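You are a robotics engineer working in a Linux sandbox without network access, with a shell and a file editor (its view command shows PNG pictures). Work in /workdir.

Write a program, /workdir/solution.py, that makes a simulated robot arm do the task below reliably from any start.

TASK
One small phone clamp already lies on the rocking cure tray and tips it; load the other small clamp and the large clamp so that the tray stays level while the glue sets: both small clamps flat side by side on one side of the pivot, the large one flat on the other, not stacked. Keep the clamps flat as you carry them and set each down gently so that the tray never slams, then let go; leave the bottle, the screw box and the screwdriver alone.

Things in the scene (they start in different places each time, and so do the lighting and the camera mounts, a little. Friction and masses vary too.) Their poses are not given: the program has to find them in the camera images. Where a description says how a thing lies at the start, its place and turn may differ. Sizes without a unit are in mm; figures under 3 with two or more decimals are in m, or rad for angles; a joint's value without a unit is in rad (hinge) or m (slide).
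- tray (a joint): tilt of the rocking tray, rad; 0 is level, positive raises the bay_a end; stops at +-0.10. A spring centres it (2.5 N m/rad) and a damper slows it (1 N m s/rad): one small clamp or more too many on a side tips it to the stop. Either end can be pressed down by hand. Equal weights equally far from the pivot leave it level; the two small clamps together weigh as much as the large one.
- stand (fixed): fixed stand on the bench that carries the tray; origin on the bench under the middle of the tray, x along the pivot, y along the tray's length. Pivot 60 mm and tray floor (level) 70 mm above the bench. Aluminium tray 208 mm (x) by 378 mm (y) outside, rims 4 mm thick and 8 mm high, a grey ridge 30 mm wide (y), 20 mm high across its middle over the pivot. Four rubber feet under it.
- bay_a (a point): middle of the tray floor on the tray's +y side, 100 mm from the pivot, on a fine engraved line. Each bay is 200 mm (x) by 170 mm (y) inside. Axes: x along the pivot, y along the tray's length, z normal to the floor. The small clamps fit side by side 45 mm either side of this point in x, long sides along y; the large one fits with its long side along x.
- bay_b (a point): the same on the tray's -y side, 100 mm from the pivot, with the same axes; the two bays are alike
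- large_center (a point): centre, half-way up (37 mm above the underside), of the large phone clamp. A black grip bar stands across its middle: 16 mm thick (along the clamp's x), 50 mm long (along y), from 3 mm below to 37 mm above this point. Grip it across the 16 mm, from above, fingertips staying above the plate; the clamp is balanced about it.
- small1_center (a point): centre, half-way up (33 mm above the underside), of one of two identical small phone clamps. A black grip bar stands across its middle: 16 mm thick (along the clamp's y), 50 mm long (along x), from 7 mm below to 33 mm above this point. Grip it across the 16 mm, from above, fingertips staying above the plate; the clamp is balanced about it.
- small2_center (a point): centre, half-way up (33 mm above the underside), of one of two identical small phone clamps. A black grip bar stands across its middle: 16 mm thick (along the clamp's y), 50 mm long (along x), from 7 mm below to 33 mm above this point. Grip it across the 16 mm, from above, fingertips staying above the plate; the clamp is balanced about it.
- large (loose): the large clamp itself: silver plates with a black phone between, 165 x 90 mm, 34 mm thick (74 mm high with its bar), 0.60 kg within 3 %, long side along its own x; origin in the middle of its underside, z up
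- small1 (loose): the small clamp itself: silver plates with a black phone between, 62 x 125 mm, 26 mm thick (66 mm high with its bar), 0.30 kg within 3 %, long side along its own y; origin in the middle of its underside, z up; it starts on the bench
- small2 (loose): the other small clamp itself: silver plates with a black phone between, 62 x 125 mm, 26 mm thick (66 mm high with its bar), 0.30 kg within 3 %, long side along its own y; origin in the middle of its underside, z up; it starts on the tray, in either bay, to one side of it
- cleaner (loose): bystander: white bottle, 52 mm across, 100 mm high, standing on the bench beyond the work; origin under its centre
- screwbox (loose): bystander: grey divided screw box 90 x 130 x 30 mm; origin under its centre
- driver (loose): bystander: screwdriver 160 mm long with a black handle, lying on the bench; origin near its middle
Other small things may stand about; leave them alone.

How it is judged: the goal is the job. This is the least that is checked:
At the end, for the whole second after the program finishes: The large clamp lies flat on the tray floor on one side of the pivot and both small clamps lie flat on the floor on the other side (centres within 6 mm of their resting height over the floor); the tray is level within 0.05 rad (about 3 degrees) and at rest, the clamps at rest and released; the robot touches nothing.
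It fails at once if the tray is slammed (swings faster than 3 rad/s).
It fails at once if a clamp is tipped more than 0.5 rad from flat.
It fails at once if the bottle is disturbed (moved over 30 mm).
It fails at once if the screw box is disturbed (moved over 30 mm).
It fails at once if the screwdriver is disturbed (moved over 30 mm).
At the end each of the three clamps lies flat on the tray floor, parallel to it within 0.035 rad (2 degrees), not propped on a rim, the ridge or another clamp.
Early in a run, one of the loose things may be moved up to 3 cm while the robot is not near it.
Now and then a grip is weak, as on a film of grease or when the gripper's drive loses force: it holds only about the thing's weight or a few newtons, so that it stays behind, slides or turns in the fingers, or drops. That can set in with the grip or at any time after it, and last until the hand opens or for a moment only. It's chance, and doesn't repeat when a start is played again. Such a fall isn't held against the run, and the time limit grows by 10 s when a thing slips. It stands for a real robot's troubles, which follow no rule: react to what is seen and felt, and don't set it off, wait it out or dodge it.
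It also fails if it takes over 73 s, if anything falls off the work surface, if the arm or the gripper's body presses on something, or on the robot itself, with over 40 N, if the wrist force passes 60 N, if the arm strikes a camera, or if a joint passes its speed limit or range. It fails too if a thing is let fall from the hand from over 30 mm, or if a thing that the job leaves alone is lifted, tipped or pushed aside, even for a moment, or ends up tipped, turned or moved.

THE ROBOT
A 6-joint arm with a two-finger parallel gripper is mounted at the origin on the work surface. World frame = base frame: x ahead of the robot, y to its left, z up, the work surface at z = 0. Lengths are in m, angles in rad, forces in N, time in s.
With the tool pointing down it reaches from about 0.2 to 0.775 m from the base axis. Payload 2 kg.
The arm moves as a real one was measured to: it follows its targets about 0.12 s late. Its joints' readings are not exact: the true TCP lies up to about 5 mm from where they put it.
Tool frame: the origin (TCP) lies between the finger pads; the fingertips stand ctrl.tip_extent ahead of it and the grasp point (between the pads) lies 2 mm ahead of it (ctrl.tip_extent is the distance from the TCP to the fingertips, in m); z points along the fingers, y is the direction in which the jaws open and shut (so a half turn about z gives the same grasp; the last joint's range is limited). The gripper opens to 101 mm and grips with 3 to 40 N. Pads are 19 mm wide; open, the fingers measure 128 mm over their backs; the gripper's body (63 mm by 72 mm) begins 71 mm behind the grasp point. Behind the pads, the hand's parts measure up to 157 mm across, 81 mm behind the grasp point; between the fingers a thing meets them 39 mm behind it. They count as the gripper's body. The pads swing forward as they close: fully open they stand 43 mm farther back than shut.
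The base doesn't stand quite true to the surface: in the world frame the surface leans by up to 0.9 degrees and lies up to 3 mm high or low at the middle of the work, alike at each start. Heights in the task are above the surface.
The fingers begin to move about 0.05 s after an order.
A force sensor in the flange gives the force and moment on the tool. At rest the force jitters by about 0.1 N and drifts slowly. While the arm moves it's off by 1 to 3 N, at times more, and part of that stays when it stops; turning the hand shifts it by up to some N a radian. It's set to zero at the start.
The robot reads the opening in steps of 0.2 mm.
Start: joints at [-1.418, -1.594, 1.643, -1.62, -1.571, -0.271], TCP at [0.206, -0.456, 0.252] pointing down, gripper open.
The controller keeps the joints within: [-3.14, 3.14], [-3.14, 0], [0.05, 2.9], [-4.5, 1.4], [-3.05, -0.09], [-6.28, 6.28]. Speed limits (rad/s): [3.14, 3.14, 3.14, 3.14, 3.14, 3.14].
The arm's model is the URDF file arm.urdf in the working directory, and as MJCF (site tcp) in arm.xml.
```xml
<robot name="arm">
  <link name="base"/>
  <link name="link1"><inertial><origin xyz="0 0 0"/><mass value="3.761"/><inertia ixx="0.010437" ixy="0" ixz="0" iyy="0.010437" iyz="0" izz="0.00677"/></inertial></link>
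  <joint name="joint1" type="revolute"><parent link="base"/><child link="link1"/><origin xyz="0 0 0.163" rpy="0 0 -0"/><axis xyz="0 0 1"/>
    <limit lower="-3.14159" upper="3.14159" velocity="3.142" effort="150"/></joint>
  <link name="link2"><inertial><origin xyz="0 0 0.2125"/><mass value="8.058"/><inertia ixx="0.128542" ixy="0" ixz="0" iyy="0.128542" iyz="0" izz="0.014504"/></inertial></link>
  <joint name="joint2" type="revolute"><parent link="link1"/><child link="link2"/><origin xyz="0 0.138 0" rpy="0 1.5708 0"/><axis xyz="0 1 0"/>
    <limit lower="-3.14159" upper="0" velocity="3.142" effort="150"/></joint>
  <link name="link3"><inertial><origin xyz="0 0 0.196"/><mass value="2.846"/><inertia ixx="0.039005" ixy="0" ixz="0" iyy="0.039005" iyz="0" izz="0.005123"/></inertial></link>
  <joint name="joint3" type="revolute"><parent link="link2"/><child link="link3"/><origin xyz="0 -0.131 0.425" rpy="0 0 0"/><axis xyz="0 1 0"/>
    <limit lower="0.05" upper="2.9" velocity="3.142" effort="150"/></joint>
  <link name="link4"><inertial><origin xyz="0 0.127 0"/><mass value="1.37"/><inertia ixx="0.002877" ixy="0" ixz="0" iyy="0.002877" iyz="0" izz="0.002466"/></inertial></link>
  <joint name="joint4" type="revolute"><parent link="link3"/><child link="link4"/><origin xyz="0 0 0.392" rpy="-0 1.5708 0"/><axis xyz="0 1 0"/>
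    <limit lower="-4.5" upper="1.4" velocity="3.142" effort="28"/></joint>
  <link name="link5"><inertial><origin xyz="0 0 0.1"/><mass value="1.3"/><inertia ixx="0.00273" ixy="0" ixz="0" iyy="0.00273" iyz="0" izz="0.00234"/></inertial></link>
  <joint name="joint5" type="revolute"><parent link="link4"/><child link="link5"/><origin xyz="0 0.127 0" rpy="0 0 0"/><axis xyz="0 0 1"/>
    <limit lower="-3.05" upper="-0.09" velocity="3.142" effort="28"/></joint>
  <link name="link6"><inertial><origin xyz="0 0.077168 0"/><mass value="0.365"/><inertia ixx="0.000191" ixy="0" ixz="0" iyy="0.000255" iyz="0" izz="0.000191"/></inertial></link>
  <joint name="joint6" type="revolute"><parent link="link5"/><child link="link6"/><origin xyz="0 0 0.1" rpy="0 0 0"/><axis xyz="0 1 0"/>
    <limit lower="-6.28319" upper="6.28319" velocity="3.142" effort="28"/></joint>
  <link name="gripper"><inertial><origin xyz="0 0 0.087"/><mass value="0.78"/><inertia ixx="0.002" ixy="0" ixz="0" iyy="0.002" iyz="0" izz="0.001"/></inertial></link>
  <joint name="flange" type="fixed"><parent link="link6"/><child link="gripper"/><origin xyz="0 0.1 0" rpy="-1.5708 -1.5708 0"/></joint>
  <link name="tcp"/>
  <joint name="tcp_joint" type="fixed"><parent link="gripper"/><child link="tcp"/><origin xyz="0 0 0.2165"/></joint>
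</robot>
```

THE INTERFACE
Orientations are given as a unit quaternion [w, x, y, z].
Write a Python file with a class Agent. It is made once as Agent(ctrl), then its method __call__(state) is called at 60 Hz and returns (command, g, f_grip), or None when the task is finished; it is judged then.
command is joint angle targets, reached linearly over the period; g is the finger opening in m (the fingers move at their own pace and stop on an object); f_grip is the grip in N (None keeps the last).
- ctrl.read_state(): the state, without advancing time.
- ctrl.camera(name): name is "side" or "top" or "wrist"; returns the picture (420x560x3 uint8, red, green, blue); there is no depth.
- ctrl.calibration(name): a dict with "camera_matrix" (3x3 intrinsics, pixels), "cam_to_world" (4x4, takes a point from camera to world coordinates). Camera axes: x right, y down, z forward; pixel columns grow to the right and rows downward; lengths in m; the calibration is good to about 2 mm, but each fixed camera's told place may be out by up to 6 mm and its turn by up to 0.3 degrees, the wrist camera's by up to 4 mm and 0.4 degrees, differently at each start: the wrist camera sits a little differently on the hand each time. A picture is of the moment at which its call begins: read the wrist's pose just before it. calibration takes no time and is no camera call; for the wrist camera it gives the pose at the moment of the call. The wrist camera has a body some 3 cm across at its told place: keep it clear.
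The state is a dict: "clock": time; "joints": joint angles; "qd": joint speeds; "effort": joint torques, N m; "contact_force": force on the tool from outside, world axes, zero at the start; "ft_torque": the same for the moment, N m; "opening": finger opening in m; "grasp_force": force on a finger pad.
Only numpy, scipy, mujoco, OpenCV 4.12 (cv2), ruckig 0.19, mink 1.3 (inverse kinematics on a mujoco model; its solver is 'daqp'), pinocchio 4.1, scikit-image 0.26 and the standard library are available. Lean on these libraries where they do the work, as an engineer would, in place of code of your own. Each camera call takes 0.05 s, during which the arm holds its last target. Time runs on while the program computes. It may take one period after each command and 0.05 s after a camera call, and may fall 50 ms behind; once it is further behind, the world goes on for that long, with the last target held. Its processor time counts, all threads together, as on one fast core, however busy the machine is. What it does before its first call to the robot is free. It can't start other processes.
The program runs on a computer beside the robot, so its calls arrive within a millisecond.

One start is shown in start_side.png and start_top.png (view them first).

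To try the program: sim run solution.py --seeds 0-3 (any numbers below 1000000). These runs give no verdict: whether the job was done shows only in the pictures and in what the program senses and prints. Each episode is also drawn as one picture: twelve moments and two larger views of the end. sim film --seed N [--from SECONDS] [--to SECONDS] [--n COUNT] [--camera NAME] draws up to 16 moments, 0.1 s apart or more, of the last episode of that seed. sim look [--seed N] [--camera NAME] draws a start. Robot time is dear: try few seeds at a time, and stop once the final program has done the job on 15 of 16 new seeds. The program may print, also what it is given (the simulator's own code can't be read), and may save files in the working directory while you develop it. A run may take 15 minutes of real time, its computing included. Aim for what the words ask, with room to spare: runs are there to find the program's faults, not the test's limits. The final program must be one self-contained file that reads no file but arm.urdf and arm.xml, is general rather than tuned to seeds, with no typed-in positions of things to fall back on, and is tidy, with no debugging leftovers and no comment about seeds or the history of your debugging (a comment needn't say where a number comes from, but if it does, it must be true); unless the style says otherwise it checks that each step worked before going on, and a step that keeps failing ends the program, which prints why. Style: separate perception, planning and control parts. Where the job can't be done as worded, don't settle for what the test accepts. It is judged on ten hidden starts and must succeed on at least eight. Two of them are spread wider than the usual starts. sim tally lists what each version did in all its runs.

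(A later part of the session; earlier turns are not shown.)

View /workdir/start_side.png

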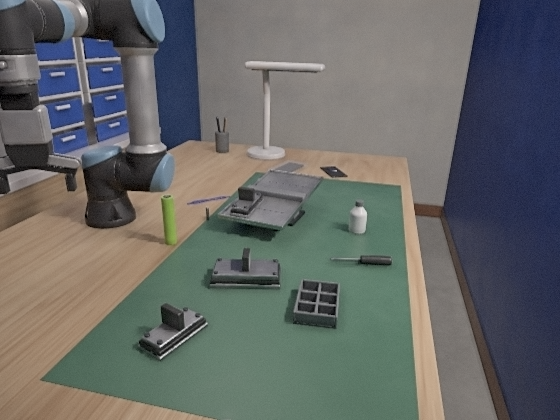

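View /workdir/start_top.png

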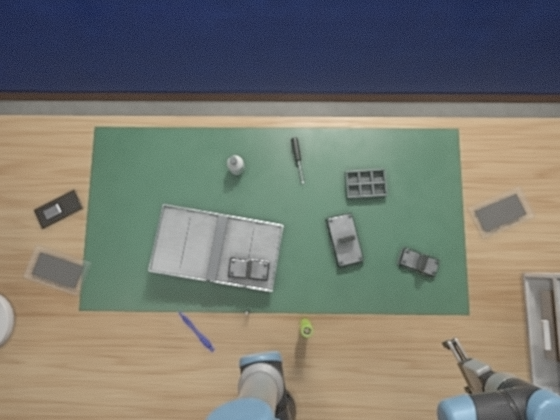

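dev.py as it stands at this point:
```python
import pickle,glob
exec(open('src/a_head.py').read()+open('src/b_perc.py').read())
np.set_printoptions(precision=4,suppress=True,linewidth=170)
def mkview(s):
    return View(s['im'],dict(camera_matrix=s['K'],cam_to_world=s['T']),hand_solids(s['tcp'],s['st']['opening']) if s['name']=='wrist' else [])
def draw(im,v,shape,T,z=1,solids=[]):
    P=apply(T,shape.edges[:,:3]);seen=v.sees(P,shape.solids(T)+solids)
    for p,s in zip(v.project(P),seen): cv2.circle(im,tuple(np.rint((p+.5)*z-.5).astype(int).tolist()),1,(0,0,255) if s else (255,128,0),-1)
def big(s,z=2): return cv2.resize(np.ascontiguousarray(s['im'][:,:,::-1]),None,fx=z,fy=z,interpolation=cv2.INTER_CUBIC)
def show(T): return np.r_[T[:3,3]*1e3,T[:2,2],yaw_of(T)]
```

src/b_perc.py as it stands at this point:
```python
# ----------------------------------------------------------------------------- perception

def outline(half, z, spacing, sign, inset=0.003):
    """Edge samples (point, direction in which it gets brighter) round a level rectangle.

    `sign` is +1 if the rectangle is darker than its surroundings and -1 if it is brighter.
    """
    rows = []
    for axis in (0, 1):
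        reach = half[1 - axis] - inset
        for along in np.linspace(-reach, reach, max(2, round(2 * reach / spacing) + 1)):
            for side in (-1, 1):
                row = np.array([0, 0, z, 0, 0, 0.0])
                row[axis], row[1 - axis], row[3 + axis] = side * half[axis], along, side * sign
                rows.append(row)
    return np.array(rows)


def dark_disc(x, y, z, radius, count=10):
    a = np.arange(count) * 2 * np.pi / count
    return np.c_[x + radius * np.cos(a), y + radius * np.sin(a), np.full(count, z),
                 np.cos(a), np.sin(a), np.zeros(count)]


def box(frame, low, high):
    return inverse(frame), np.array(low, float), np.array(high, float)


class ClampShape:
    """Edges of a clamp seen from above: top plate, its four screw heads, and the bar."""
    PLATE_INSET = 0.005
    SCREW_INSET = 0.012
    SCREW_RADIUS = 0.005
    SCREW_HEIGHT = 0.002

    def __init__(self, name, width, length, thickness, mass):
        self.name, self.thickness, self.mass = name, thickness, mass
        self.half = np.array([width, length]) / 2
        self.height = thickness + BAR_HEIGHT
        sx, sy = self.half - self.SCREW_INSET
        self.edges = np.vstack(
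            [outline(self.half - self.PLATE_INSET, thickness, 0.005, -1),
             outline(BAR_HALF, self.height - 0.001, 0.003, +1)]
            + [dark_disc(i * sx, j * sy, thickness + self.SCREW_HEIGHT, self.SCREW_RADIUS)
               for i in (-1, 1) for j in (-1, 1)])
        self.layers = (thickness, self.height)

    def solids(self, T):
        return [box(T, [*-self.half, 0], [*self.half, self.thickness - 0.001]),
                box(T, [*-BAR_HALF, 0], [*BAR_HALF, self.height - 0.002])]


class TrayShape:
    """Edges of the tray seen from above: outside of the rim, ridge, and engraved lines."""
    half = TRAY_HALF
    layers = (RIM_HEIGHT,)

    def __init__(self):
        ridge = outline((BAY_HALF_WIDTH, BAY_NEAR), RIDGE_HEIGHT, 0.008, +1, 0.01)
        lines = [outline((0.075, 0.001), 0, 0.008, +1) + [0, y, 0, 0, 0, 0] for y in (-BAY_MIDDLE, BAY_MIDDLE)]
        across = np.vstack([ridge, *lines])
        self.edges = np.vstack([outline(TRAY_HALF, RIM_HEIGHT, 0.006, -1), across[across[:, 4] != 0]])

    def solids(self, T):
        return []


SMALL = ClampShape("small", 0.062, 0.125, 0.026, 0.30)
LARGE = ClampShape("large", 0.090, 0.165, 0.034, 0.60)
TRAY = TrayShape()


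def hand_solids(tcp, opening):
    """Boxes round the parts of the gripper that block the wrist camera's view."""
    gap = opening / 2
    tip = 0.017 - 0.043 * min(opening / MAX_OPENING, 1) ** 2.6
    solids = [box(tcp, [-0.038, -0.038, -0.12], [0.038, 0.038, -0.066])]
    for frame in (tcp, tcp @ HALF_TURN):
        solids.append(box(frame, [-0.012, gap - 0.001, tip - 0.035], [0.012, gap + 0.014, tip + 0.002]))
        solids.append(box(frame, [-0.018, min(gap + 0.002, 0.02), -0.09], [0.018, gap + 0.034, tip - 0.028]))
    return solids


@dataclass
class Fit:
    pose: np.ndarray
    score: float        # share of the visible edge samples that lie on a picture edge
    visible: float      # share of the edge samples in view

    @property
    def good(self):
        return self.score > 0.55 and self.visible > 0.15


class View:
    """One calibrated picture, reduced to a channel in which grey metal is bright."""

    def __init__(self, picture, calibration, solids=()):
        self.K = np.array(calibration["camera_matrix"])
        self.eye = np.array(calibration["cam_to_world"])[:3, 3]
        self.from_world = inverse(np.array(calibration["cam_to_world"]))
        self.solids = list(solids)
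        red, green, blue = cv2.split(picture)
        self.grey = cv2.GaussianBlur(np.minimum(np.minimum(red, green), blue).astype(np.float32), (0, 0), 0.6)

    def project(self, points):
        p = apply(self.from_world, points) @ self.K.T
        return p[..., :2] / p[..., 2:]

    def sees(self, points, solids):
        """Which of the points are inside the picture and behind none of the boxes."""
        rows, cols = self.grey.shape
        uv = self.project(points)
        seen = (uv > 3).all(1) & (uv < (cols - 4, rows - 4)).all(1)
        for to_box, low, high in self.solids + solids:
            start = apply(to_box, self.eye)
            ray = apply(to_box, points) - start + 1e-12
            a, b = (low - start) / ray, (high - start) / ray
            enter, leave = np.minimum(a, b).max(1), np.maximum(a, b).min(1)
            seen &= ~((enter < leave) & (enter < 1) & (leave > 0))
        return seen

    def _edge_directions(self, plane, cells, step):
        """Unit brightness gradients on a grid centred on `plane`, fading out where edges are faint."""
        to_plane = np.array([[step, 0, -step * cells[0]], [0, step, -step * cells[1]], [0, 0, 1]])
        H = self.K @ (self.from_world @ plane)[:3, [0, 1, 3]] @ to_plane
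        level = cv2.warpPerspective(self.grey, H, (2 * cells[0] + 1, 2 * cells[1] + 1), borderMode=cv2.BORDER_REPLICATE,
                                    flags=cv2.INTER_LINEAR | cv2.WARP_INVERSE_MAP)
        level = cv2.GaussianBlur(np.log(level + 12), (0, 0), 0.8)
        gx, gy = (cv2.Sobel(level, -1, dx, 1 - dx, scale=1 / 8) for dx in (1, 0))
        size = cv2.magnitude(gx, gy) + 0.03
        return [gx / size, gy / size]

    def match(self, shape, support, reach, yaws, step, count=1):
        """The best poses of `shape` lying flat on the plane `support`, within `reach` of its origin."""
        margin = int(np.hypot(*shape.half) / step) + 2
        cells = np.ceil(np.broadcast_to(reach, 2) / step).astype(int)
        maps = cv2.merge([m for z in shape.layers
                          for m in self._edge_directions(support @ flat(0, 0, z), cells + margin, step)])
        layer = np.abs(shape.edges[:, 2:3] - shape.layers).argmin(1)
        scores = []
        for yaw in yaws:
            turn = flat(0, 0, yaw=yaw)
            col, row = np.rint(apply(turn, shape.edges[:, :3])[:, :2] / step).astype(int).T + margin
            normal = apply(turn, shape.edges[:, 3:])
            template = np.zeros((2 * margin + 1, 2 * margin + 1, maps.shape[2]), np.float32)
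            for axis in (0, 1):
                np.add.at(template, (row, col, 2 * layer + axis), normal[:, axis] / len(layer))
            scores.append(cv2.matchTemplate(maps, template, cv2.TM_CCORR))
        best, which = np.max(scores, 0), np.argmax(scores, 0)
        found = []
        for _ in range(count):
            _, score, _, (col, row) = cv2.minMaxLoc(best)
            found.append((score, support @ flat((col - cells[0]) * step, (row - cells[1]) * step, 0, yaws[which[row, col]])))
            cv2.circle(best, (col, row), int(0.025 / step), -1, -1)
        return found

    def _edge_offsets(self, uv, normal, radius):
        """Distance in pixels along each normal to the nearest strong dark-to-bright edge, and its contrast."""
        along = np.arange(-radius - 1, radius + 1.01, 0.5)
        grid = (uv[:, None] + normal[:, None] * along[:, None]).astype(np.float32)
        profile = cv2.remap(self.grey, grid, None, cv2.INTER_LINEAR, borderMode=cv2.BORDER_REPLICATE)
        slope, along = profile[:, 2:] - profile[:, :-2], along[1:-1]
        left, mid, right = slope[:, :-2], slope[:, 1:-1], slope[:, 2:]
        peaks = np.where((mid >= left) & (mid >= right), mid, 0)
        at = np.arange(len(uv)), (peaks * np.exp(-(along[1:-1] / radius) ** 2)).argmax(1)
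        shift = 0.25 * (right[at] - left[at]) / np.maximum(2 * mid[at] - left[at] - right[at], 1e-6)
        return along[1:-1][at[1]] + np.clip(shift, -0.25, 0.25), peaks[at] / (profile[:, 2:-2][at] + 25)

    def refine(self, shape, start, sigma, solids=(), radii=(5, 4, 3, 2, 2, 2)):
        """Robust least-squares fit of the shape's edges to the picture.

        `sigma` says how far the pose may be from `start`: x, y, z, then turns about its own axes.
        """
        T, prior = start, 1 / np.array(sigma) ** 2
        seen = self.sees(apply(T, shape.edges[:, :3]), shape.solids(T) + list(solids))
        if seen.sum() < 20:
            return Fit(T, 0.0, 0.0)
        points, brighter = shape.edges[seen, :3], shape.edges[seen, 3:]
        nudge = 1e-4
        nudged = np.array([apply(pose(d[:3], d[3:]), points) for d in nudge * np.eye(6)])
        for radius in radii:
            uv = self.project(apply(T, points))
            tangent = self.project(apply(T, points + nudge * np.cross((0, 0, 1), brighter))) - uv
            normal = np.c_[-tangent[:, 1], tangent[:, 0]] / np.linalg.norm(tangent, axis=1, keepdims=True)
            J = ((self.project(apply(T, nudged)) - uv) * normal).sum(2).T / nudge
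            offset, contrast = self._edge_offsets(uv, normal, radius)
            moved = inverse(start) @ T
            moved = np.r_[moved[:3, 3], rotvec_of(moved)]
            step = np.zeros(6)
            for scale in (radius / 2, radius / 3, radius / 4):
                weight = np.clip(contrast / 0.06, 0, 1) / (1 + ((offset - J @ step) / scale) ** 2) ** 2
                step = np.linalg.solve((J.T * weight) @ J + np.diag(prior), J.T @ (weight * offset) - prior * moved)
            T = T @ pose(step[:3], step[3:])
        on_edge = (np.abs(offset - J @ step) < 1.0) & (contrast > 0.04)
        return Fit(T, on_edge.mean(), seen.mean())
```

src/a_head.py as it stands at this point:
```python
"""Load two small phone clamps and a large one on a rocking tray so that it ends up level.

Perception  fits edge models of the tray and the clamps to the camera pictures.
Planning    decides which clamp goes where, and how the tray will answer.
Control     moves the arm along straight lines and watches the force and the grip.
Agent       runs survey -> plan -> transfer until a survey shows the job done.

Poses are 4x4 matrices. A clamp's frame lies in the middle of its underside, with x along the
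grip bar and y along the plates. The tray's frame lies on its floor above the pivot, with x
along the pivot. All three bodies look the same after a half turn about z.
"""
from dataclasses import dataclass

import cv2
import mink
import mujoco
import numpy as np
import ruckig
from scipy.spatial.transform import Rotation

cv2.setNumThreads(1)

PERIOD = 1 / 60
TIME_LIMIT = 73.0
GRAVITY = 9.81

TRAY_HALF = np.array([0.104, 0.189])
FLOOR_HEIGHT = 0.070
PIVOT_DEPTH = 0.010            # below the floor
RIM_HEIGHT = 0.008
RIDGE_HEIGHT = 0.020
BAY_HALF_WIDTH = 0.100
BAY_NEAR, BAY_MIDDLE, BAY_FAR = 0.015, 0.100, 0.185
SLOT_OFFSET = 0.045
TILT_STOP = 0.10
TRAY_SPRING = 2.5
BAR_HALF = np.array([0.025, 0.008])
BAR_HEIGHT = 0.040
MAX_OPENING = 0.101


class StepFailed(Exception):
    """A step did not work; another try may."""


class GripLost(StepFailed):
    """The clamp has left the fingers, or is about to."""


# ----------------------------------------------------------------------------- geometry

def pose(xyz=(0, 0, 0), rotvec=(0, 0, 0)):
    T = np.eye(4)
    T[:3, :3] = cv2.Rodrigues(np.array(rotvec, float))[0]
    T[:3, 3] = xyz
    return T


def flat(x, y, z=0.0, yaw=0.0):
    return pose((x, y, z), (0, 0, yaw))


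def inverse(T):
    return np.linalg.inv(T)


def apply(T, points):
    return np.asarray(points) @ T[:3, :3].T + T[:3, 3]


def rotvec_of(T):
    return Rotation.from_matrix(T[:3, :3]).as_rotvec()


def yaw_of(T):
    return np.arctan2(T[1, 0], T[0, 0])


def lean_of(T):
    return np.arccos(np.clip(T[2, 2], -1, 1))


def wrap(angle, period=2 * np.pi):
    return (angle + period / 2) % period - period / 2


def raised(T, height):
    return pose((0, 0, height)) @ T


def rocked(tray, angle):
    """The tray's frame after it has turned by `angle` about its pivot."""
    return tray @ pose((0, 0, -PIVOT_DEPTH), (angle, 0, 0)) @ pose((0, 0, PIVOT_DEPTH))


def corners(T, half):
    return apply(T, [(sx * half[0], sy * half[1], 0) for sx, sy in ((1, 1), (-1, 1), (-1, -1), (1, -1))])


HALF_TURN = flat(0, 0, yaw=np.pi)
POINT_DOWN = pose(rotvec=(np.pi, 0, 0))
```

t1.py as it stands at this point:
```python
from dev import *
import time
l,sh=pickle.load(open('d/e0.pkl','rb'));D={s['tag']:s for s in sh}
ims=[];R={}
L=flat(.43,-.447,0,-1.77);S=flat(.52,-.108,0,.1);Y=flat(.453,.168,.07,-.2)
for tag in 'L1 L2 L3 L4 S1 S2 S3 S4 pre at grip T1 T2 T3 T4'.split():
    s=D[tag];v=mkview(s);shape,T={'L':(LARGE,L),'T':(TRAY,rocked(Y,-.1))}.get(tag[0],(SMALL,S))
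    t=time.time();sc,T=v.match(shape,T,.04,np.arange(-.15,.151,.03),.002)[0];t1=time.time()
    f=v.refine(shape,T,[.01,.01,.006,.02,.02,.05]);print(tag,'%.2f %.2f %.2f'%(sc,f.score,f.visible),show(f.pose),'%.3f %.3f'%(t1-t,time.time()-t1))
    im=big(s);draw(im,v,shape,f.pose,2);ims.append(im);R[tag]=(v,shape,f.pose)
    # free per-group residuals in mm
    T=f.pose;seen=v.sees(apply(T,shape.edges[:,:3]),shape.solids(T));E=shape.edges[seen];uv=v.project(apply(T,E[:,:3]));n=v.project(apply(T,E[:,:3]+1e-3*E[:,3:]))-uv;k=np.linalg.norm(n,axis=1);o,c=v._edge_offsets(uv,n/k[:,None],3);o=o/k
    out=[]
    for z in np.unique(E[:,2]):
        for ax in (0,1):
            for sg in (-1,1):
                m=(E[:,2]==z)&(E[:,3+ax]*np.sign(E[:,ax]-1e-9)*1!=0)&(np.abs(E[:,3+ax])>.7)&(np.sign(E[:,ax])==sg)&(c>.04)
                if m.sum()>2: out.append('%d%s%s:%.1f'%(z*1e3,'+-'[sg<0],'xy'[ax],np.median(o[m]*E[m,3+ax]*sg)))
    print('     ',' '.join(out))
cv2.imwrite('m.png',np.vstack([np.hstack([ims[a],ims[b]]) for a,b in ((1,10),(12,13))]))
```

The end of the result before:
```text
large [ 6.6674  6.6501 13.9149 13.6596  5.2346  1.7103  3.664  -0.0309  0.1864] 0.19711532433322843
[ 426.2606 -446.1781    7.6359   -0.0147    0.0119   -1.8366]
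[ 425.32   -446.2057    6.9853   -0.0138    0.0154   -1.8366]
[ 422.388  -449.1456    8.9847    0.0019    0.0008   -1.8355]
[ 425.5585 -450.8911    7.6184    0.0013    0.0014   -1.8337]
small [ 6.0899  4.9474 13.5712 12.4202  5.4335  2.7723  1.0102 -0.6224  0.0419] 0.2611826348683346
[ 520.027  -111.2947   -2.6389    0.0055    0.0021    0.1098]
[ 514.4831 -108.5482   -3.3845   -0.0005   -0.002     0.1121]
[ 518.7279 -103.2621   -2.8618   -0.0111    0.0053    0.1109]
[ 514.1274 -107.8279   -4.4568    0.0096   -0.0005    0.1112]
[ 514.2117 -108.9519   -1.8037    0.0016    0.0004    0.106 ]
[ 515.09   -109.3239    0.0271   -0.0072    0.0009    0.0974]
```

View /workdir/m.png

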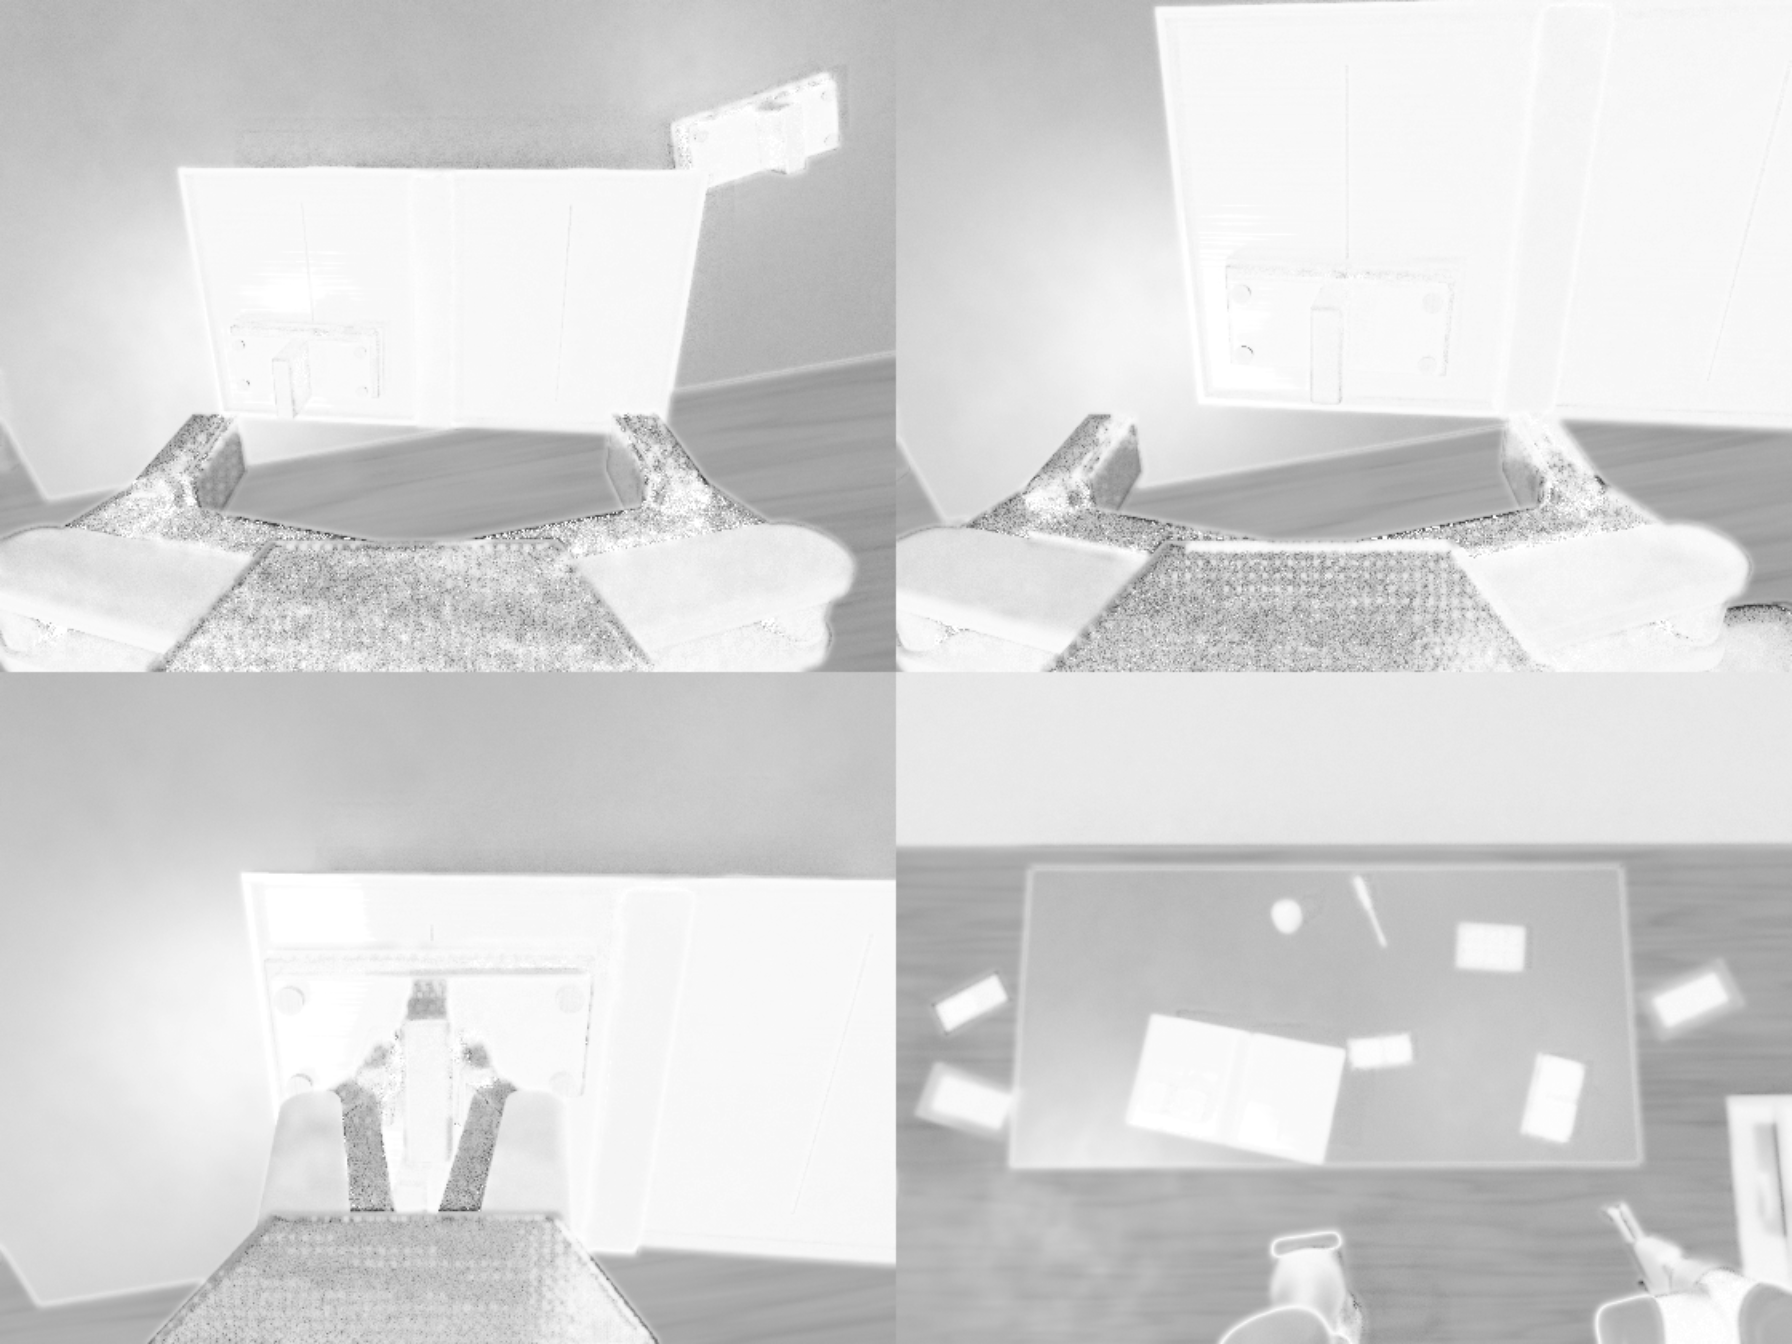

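```bash
cd /workdir; python3 - <<'E'
p='src/b_perc.py';s=open(p).read()
s=s.replace('''PLATE_INSET = 0.005
    SCREW_INSET = 0.012
    SCREW_RADIUS = 0.005
''','''PLATE_INSET = 0.006
    SCREW_INSET = 0.013
    SCREW_RADIUS = 0.0052
''')
s=s.replace('''    SCREW_HEIGHT = 0.002
''','''    SCREW_HEIGHT = 0.002
    by_colour = False
''')
s=s.replace('''outline(BAR_HALF, self.height - 0.001, 0.003, +1)]''','''outline(BAR_HALF, self.height - 0.001, 0.004, +1),
             outline(BAR_HALF + 0.0002, thickness, 0.008, +1)]''')
s=s.replace('''    layers = (RIM_HEIGHT,)
''','''    layers = (RIM_HEIGHT,)
    by_colour = True    # only lack of colour tells the rim's outer edge from its inner ones
''')
s=s.replace('''"""One calibrated picture, reduced to a channel in which grey metal is bright."""''','''"""One calibrated picture, reduced to two channels in which bare metal is bright."""''')
s=s.replace('''        red, green, blue = cv2.split(picture)
        self.grey = cv2.GaussianBlur(np.minimum(np.minimum(red, green), blue).astype(np.float32), (0, 0), 0.6)
''','''        channels = cv2.split(cv2.GaussianBlur(picture.astype(np.float32), (0, 0), 0.6))
        self.grey = np.minimum.reduce(channels)
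        self.colourless = 255 * ((self.grey + 4) / (np.maximum.reduce(channels) + 4)) ** 2
''')
a=s.index('    def _edge_directions');b=s.index('    def _edge_offsets')
s=s[:a]+'''    def _edge_directions(self, channel, plane, cells, step):
        """Unit gradients of a channel on a grid centred on `plane`, fading out where edges are faint."""
        to_plane = np.array([[step, 0, -step * cells[0]], [0, step, -step * cells[1]], [0, 0, 1]])
        H = self.K @ (self.from_world @ plane)[:3, [0, 1, 3]] @ to_plane
        level = cv2.warpPerspective(channel, H, tuple(2 * cells + 1), borderMode=cv2.BORDER_REPLICATE,
                                    flags=cv2.INTER_LINEAR | cv2.WARP_INVERSE_MAP)
        level = cv2.GaussianBlur(np.log(level + 12), (0, 0), 0.8)
        gx, gy = (cv2.Sobel(level, -1, dx, 1 - dx, scale=1 / 8) for dx in (1, 0))
        return np.array([gx, gy]) / (cv2.magnitude(gx, gy) + 0.03)

    def match(self, shape, support, reach, yaws, step, count=1, apart=0.025):
        """The best (score, pose) pairs for `shape` lying on the plane `support`, within `reach` of its origin."""
        margin = int(np.hypot(*shape.half) / step) + 2
        cells = np.ceil(np.broadcast_to(reach, 2) / step).astype(int)
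        channels = (self.grey, self.colourless) if shape.by_colour else (self.grey,)
        maps = np.concatenate([np.mean([self._edge_directions(c, support @ flat(0, 0, z), cells + margin, step)
                                        for c in channels], 0) for z in shape.layers])
        size = [fft.next_fast_len(n, real=True) for n in maps.shape[1:]]
        spectrum = fft.rfft2(maps, size)
        layer = np.abs(shape.edges[:, 2:3] - shape.layers).argmin(1)
        scores = []
        for yaw in yaws:
            turn = flat(0, 0, yaw=yaw)
            col, row = np.rint(apply(turn, shape.edges[:, :3])[:, :2] / step).astype(int).T + margin
            brighter = apply(turn, shape.edges[:, 3:]) / len(layer)
            template = np.zeros((len(maps), *size), np.float32)
            for axis in (0, 1):
                np.add.at(template, (2 * layer + axis, row, col), brighter[:, axis])
            correlation = fft.irfft2((spectrum * fft.rfft2(template).conj()).sum(0), size)
            scores.append(correlation[:2 * cells[1] + 1, :2 * cells[0] + 1])
        best, which = np.max(scores, 0), np.argmax(scores, 0)
        found = []
        for _ in range(count):
            _, score, _, (col, row) = cv2.minMaxLoc(best)
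            x, y = (np.array([col, row]) - cells) * step
            found.append((score, support @ flat(x, y, 0, yaws[which[row, col]])))
            cv2.circle(best, (col, row), round(apart / step), -1, -1)
        return found

'''+s[b:]
s=s.replace('''    def _edge_offsets(self, uv, normal, radius):''','''    @staticmethod
    def _edge_offsets(channel, uv, normal, radius):''').replace('cv2.remap(self.grey, grid','cv2.remap(channel, grid')
s=s.replace('''solids=(), radii=(5, 4, 3, 2, 2, 2)):''','''solids=()):''')
s=s.replace('''        for radius in radii:
''','''        passes = [(self.colourless, radius) for radius in (10, 7, 4) if shape.by_colour]
        passes += [(self.grey, radius) for radius in (3 if shape.by_colour else 5, 3, 3, 2, 2)]
        for channel, radius in passes:
''').replace('self._edge_offsets(uv, normal, radius)','self._edge_offsets(channel, uv, normal, radius)')
open(p,'w').write(s)
p='src/a_head.py';s=open(p).read();s=s.replace('from scipy.spatial','from scipy import fft\nfrom scipy.spatial');open(p,'w').write(s)
E
sed -i 's/v._edge_offsets(uv/v._edge_offsets(v.grey,uv/' t1.py; python3 t1.py
for s in $(seq 13 48); do sim look --seed $s --camera top >/dev/null; done
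cat > t3.py <<'E'
from dev import *
import time,sys
l,sh=pickle.load(open('d/e0.pkl','rb'));s0=sh[0];ims=[]
for i in range(1,49):
    s=dict(s0,im=cv2.imread(f'pics/look_{i}.png')[:,:,::-1].copy());v=mkview(s);im=big(s,1);t=time.time()
    c=v.match(TRAY,flat(.5,0,.07),(.25,.55),np.radians(np.arange(-90,90,3)),.006,2,.05);out='%2d tray %.2f/%.2f'%(i,c[0][0],c[1][0])
    tr=c[0][1];fs=[v.refine(TRAY,rocked(tr,a),[.01,.01,.01,.01,.01,.05]) for a in(-.1,.1)];out+=' (%.2f %.2f)'%(fs[0].score,fs[1].score)
    draw(im,v,TRAY,tr)
    for sp,sup,reach in((LARGE,flat(.5,0),(.28,.68)),(SMALL,flat(.5,0),(.28,.68)),(SMALL,raised(tr,-.01),(.08,.14))):
        c=v.match(sp,sup,reach,np.radians(np.arange(-90,90,6)),.004,4);fs=[v.refine(sp,T,[.01,.01,.005,.02,.02,.1]) for _,T in c]
        out+=' | '+' '.join('%.2f,%.2f'%(a[0],f.score) for a,f in zip(c,fs));draw(im,v,sp,c[0][1])
    print(out,'%.2f'%(time.time()-t));ims.append(im[110:340,70:490])
cv2.imwrite('m.png',np.vstack([np.hstack(ims[i:i+4]) for i in range(0,24,4)]))
cv2.imwrite('m2.png',np.vstack([np.hstack(ims[i:i+4]) for i in range(24,48,4)]))
E
python3 t3.py
```

View /workdir/m2.png

```text
L1 0.73 0.98 0.89 [ 426.341  -445.4397    3.9876   -0.0094    0.0203   -1.836 ] 0.018 0.008
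      34-x:-0.1 34+x:-0.2 34-y:0.2 34+y:0.2 36-x:-0.5 36+x:-0.4 36-y:-0.0 36+y:-0.0 73-x:-0.8 73+x:1.4 73-y:-0.1 73+y:-0.2
L2 0.70 0.94 0.89 [ 425.3821 -445.6372    4.0841   -0.0084    0.0244   -1.8353] 0.013 0.006
      34-x:-0.2 34+x:-0.1 34-y:0.2 34+y:0.2 36-x:-0.5 36+x:-0.1 36-y:0.4 36+y:0.0 73-x:-0.8 73+x:1.5 73-y:-0.1 73+y:-0.3
L3 0.70 0.95 0.67 [ 421.4483 -448.9596    4.8095    0.0068    0.0013   -1.8358] 0.012 0.004
      34-x:0.1 34+x:0.1 34+y:-0.1 36-x:-0.2 36+x:-0.3 36+y:0.1 73-x:0.1 73+x:0.0 73-y:-0.2 73+y:-0.1
L4 0.68 0.91 0.87 [ 425.4416 -451.2467    5.0361   -0.0025   -0.0127   -1.8336] 0.014 0.008
      34-x:-0.0 34+x:-0.1 34-y:0.3 34+y:0.1 36-x:-0.6 36+x:-0.1 36-y:0.0 36+y:-0.0 73-x:1.6 73-y:-0.3 73+y:-0.2
S1 0.54 0.75 0.83 [ 520.4105 -110.6787    0.1865   -0.0048    0.0075    0.1171] 0.012 0.006
      26-x:-0.3 26+x:-0.5 26-y:0.2 26+y:0.1 27-x:-0.3 27+x:-0.8 27-y:-0.2 27+y:-0.1 65-x:0.2 65+x:0.8 65-y:0.1 65+y:0.1
S2 0.61 0.78 0.91 [ 516.2544 -108.345     0.7366   -0.0074   -0.0044    0.1122] 0.009 0.006
      26-x:-0.0 26+x:-0.1 26-y:-0.1 26+y:-0.0 27-x:-0.0 27+x:-1.0 27-y:0.4 27+y:-0.1 65-x:0.3 65+x:0.1 65-y:-0.1 65+y:-0.3
S3 0.59 0.83 0.72 [ 518.8135 -103.4209   -1.3694   -0.0134   -0.        0.1094] 0.010 0.004
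      26-x:-0.3 26+x:0.0 26-y:0.0 27-x:-0.1 27+x:-0.7 27-y:0.5 27+y:0.2 65-x:0.3 65+x:-0.1 65-y:-0.2 65+y:-0.1
S4 0.61 0.88 0.91 [ 515.6421 -107.5675   -0.1152    0.002    -0.0041    0.1081] 0.012 0.008
      26-x:-0.2 26+x:-0.2 26-y:0.0 26+y:0.1 27-x:-0.0 27+x:-1.0 27-y:0.4 27+y:-0.2 65-x:-0.3 65+x:1.4 65-y:-0.0 65+y:-0.1
pre 0.56 0.83 0.55 [ 514.3945 -108.9417    1.7781    0.0152    0.0016    0.1083] 0.010 0.003
      26+x:0.0 26-y:-0.2 26+y:0.2 27+x:-0.2 27-y:0.3 27+y:-0.1 65+x:0.4 65-y:-0.1 65+y:-0.5
at 0.44 0.68 0.39 [ 515.1363 -109.9696    1.7882    0.0083    0.0079    0.0965] 0.012 0.006
      26+x:-0.0 26-y:0.0 26+y:1.1 27+x:-0.5 27-y:-0.1 27+y:0.5
grip 0.29 0.73 0.39 [ 516.0176 -109.878     3.6522    0.005     0.0139    0.0973] 0.013 0.006
      26+x:-0.0 26-y:0.0 26+y:-0.0 27+x:-0.5 27-y:-0.3 27+y:-0.2 65+x:0.4
T1 0.37 0.84 0.65 [447.7832 174.88    73.3401   0.0242   0.103   -0.1979] 0.033 0.020
      0-y:-0.2 8-x:0.1 8+x:0.0 8-y:0.0 20+y:-1.3
T2 0.42 0.94 0.70 [443.9762 173.0247  73.6083   0.0137   0.091   -0.1961] 0.034 0.012
      0-y:-0.1 0+y:0.4 8+x:-0.0 8-y:0.0 8+y:-0.1 20-y:0.8 20+y:-0.1
T3 0.26 0.77 0.62 [443.2603 171.1826  73.0672   0.0164   0.0887  -0.1938] 0.034 0.012
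      0-y:0.0 0+y:0.2 8-x:-0.3 8+x:0.2 8+y:-0.0 20-y:1.3 20+y:-2.0
T4 0.28 1.00 0.39 [447.4746 174.4972  74.0862   0.0123   0.0995  -0.1979] 0.028 0.010
      0-y:-0.0 8-x:-0.0 8+x:-0.0 8-y:0.0
 1 tray 0.52/0.29 (0.66 0.58) | 0.58,0.80 0.30,0.27 0.30,0.34 0.29,0.31 | 0.31,0.61 0.30,0.65 0.30,0.33 0.29,0.30 | 0.30,0.54 0.29,0.37 0.24,0.28 0.23,0.21 0.37
 2 tray 0.47/0.35 (0.52 0.63) | 0.54,0.73 0.34,0.33 0.32,0.33 0.29,0.29 | 0.45,0.72 0.33,0.32 0.31,0.59 0.30,0.42 | 0.29,0.34 0.26,0.35 0.25,0.47 0.23,0.27 0.35
 3 tray 0.56/0.31 (0.69 0.66) | 0.56,0.84 0.32,0.37 0.30,0.43 0.30,0.47 | 0.41,0.77 0.37,0.71 0.30,0.35 0.29,0.29 | 0.33,0.50 0.27,0.34 0.25,0.32 0.25,0.33 0.36
 4 tray 0.58/0.29 (0.57 0.72) | 0.55,0.75 0.32,0.43 0.29,0.46 0.29,0.47 | 0.45,0.75 0.36,0.76 0.31,0.43 0.30,0.34 | 0.32,0.51 0.21,0.33 0.20,0.26 0.20,0.31 0.42
 5 tray 0.52/0.27 (0.52 0.69) | 0.53,0.82 0.32,0.28 0.31,0.38 0.30,0.41 | 0.44,0.73 0.38,0.69 0.29,0.32 0.28,0.34 | 0.27,0.53 0.26,0.33 0.26,0.34 0.21,0.28 0.49
 6 tray 0.56/0.29 (0.54 0.73) | 0.58,0.83 0.30,0.32 0.30,0.36 0.29,0.30 | 0.43,0.77 0.38,0.72 0.29,0.41 0.29,0.26 | 0.40,0.79 0.27,0.34 0.24,0.27 0.22,0.26 0.43
 7 tray 0.54/0.31 (0.73 0.58) | 0.59,0.86 0.33,0.56 0.30,0.31 0.29,0.28 | 0.40,0.79 0.33,0.72 0.32,0.36 0.30,0.34 | 0.33,0.54 0.30,0.35 0.26,0.35 0.23,0.25 0.43
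 8 tray 0.52/0.31 (0.66 0.53) | 0.57,0.83 0.33,0.37 0.31,0.28 0.30,0.37 | 0.48,0.73 0.31,0.39 0.30,0.31 0.29,0.27 | 0.28,0.35 0.19,0.18 0.18,0.20 0.17,0.28 0.40
 9 tray 0.46/0.26 (0.47 0.61) | 0.56,0.79 0.32,0.30 0.29,0.32 0.28,0.33 | 0.43,0.75 0.35,0.65 0.29,0.33 0.29,0.31 | 0.32,0.46 0.27,0.34 0.27,0.33 0.27,0.35 0.46
10 tray 0.52/0.28 (0.70 0.52) | 0.56,0.79 0.33,0.31 0.32,0.30 0.30,0.26 | 0.38,0.68 0.29,0.32 0.29,0.33 0.28,0.22 | 0.23,0.33 0.23,0.28 0.23,0.25 0.23,0.22 0.45
11 tray 0.49/0.26 (0.64 0.64) | 0.59,0.81 0.34,0.39 0.32,0.35 0.29,0.48 | 0.43,0.79 0.33,0.75 0.32,0.41 0.30,0.36 | 0.31,0.32 0.27,0.51 0.26,0.33 0.25,0.33 0.41
12 tray 0.53/0.29 (0.47 0.67) | 0.61,0.84 0.34,0.25 0.31,0.38 0.29,0.35 | 0.48,0.80 0.40,0.69 0.31,0.31 0.30,0.31 | 0.33,0.60 0.23,0.32 0.23,0.38 0.22,0.36 0.41
13 tray 0.46/0.30 (0.48 0.53) | 0.58,0.86 0.35,0.35 0.30,0.31 0.29,0.24 | 0.37,0.76 0.37,0.70 0.29,0.34 0.28,0.25 | 0.28,0.58 0.25,0.40 0.23,0.26 0.21,0.33 0.49
14 tray 0.51/0.32 (0.70 0.64) | 0.59,0.84 0.30,0.30 0.30,0.27 0.30,0.30 | 0.40,0.63 0.32,0.63 0.32,0.35 0.29,0.26 | 0.24,0.30 0.24,0.28 0.23,0.49 0.21,0.31 0.42
15 tray 0.52/0.28 (0.64 0.64) | 0.59,0.84 0.33,0.37 0.31,0.27 0.30,0.40 | 0.43,0.68 0.32,0.40 0.30,0.37 0.30,0.33 | 0.29,0.29 0.28,0.29 0.28,0.59 0.26,0.30 0.41
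16 tray 0.58/0.29 (0.60 0.70) | 0.56,0.76 0.35,0.37 0.32,0.31 0.29,0.29 | 0.42,0.66 0.40,0.80 0.31,0.36 0.31,0.37 | 0.33,0.60 0.28,0.23 0.27,0.36 0.22,0.22 0.49
17 tray 0.54/0.29 (0.74 0.67) | 0.59,0.88 0.36,0.40 0.32,0.41 0.31,0.40 | 0.37,0.74 0.36,0.67 0.28,0.39 0.28,0.34 | 0.29,0.59 0.27,0.35 0.27,0.34 0.26,0.31 0.35
18 tray 0.48/0.29 (0.66 0.50) | 0.55,0.79 0.28,0.24 0.27,0.37 0.27,0.32 | 0.46,0.75 0.31,0.44 0.30,0.42 0.30,0.33 | 0.26,0.38 0.24,0.28 0.23,0.50 0.22,0.32 0.36
19 tray 0.51/0.32 (0.65 0.51) | 0.60,0.85 0.34,0.28 0.32,0.35 0.30,0.45 | 0.39,0.68 0.30,0.38 0.30,0.28 0.29,0.25 | 0.26,0.34 0.20,0.29 0.19,0.21 0.18,0.13 0.33
20 tray 0.53/0.28 (0.68 0.47) | 0.57,0.83 0.33,0.37 0.30,0.27 0.29,0.39 | 0.34,0.60 0.33,0.39 0.29,0.65 0.28,0.32 | 0.30,0.46 0.23,0.58 0.23,0.37 0.21,0.29 0.50
21 tray 0.50/0.30 (0.64 0.55) | 0.59,0.87 0.33,0.41 0.32,0.27 0.29,0.31 | 0.34,0.66 0.33,0.47 0.33,0.60 0.28,0.34 | 0.34,0.65 0.27,0.32 0.22,0.35 0.22,0.27 0.44
22 tray 0.55/0.32 (0.72 0.63) | 0.59,0.85 0.31,0.40 0.31,0.23 0.31,0.37 | 0.41,0.82 0.36,0.61 0.33,0.42 0.30,0.40 | 0.33,0.63 0.29,0.30 0.27,0.27 0.23,0.13 0.43
23 tray 0.55/0.30 (0.73 0.52) | 0.57,0.84 0.37,0.36 0.30,0.31 0.29,0.40 | 0.39,0.65 0.31,0.74 0.31,0.40 0.30,0.33 | 0.28,0.51 0.28,0.33 0.25,0.27 0.24,0.27 0.30
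24 tray 0.50/0.36 (0.53 0.68) | 0.55,0.76 0.37,0.54 0.33,0.39 0.31,0.30 | 0.39,0.73 0.36,0.72 0.29,0.39 0.27,0.34 | 0.31,0.61 0.24,0.29 0.22,0.33 0.21,0.25 0.40
25 tray 0.50/0.31 (0.64 0.64) | 0.56,0.76 0.34,0.33 0.33,0.43 0.28,0.49 | 0.39,0.54 0.33,0.68 0.31,0.30 0.29,0.30 | 0.28,0.34 0.27,0.46 0.22,0.33 0.20,0.27 0.44
26 tray 0.56/0.30 (0.55 0.67) | 0.55,0.82 0.32,0.34 0.30,0.26 0.30,0.29 | 0.39,0.72 0.36,0.65 0.32,0.30 0.30,0.41 | 0.34,0.60 0.27,0.35 0.26,0.27 0.24,0.25 0.33
27 tray 0.52/0.30 (0.72 0.62) | 0.60,0.82 0.33,0.46 0.31,0.30 0.29,0.30 | 0.38,0.76 0.33,0.41 0.30,0.74 0.28,0.37 | 0.29,0.53 0.25,0.37 0.25,0.31 0.22,0.26 0.40
28 tray 0.58/0.30 (0.55 0.70) | 0.60,0.83 0.36,0.33 0.32,0.48 0.31,0.43 | 0.44,0.69 0.35,0.75 0.32,0.36 0.31,0.31 | 0.40,0.46 0.28,0.27 0.25,0.31 0.23,0.29 0.31
29 tray 0.58/0.29 (0.72 0.62) | 0.57,0.87 0.36,0.40 0.32,0.44 0.31,0.36 | 0.41,0.85 0.35,0.63 0.31,0.34 0.30,0.30 | 0.33,0.54 0.28,0.35 0.27,0.30 0.26,0.28 0.30
30 tray 0.53/0.27 (0.52 0.63) | 0.61,0.83 0.34,0.29 0.29,0.28 0.28,0.24 | 0.42,0.71 0.40,0.75 0.32,0.38 0.31,0.33 | 0.35,0.70 0.28,0.36 0.26,0.37 0.26,0.40 0.35
31 tray 0.50/0.30 (0.65 0.57) | 0.59,0.76 0.29,0.52 0.29,0.25 0.27,0.28 | 0.46,0.76 0.39,0.83 0.31,0.31 0.30,0.33 | 0.33,0.75 0.30,0.32 0.26,0.33 0.18,0.24 0.32
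32 tray 0.57/0.32 (0.73 0.58) | 0.53,0.84 0.32,0.33 0.32,0.56 0.30,0.25 | 0.46,0.79 0.31,0.59 0.29,0.30 0.27,0.30 | 0.26,0.26 0.25,0.23 0.24,0.23 0.23,0.30 0.33
33 tray 0.54/0.31 (0.72 0.51) | 0.55,0.83 0.31,0.32 0.31,0.31 0.26,0.40 | 0.44,0.76 0.32,0.30 0.30,0.35 0.29,0.29 | 0.27,0.56 0.25,0.34 0.24,0.31 0.21,0.30 0.38
34 tray 0.51/0.29 (0.66 0.57) | 0.52,0.72 0.30,0.32 0.27,0.30 0.27,0.28 | 0.45,0.69 0.30,0.32 0.27,0.33 0.27,0.33 | 0.26,0.31 0.23,0.28 0.21,0.29 0.21,0.46 0.43
35 tray 0.51/0.27 (0.68 0.61) | 0.54,0.82 0.27,0.26 0.25,0.34 0.25,0.31 | 0.43,0.76 0.32,0.35 0.30,0.46 0.27,0.21 | 0.23,0.61 0.22,0.28 0.21,0.29 0.20,0.30 0.42
36 tray 0.55/0.30 (0.42 0.74) | 0.58,0.85 0.36,0.28 0.31,0.40 0.29,0.35 | 0.40,0.70 0.35,0.60 0.29,0.33 0.29,0.34 | 0.35,0.52 0.29,0.28 0.28,0.38 0.20,0.29 0.42
37 tray 0.51/0.27 (0.53 0.67) | 0.59,0.85 0.36,0.35 0.33,0.33 0.32,0.25 | 0.43,0.76 0.30,0.32 0.30,0.29 0.29,0.32 | 0.25,0.32 0.23,0.35 0.22,0.31 0.21,0.22 0.44
38 tray 0.48/0.31 (0.67 0.63) | 0.60,0.86 0.34,0.36 0.31,0.35 0.31,0.51 | 0.42,0.73 0.34,0.43 0.28,0.65 0.27,0.26 | 0.33,0.51 0.24,0.41 0.22,0.29 0.22,0.29 0.44
39 tray 0.54/0.30 (0.67 0.67) | 0.59,0.85 0.35,0.45 0.34,0.31 0.33,0.36 | 0.35,0.69 0.34,0.33 0.32,0.70 0.29,0.31 | 0.33,0.37 0.25,0.51 0.22,0.29 0.20,0.33 0.42
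40 tray 0.55/0.33 (0.46 0.69) | 0.56,0.82 0.30,0.41 0.30,0.32 0.30,0.33 | 0.44,0.74 0.30,0.33 0.29,0.74 0.28,0.30 | 0.33,0.49 0.23,0.27 0.21,0.30 0.19,0.28 0.44
41 tray 0.56/0.31 (0.49 0.82) | 0.58,0.88 0.32,0.42 0.32,0.31 0.31,0.36 | 0.38,0.64 0.36,0.69 0.29,0.27 0.29,0.28 | 0.35,0.59 0.27,0.37 0.27,0.34 0.21,0.26 0.45
42 tray 0.55/0.29 (0.67 0.55) | 0.55,0.85 0.37,0.38 0.32,0.47 0.28,0.34 | 0.39,0.66 0.31,0.53 0.30,0.37 0.30,0.29 | 0.37,0.64 0.31,0.35 0.28,0.28 0.25,0.27 0.41
43 tray 0.57/0.29 (0.76 0.52) | 0.58,0.85 0.34,0.37 0.33,0.38 0.30,0.36 | 0.44,0.76 0.33,0.33 0.31,0.32 0.30,0.36 | 0.25,0.23 0.24,0.27 0.22,0.32 0.21,0.33 0.39
44 tray 0.58/0.31 (0.74 0.62) | 0.58,0.81 0.34,0.37 0.33,0.37 0.29,0.35 | 0.45,0.66 0.37,0.73 0.30,0.36 0.29,0.28 | 0.35,0.64 0.30,0.29 0.27,0.31 0.26,0.34 0.44
45 tray 0.54/0.28 (0.72 0.62) | 0.57,0.85 0.31,0.34 0.29,0.28 0.28,0.34 | 0.45,0.78 0.35,0.39 0.30,0.33 0.29,0.33 | 0.26,0.25 0.25,0.33 0.23,0.21 0.22,0.27 0.40
46 tray 0.57/0.32 (0.57 0.77) | 0.54,0.82 0.33,0.35 0.29,0.31 0.28,0.29 | 0.45,0.73 0.32,0.73 0.32,0.37 0.29,0.24 | 0.26,0.51 0.21,0.36 0.20,0.31 0.18,0.21 0.35
47 tray 0.51/0.30 (0.49 0.70) | 0.61,0.87 0.34,0.48 0.30,0.30 0.30,0.32 | 0.44,0.73 0.37,0.79 0.32,0.41 0.28,0.31 | 0.39,0.79 0.27,0.32 0.25,0.34 0.23,0.30 0.41
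48 tray 0.59/0.30 (0.77 0.61) | 0.59,0.82 0.35,0.41 0.32,0.34 0.31,0.37 | 0.41,0.78 0.32,0.66 0.31,0.41 0.29,0.35 | 0.30,0.54 0.29,0.37 0.28,0.38 0.27,0.40 0.37
```

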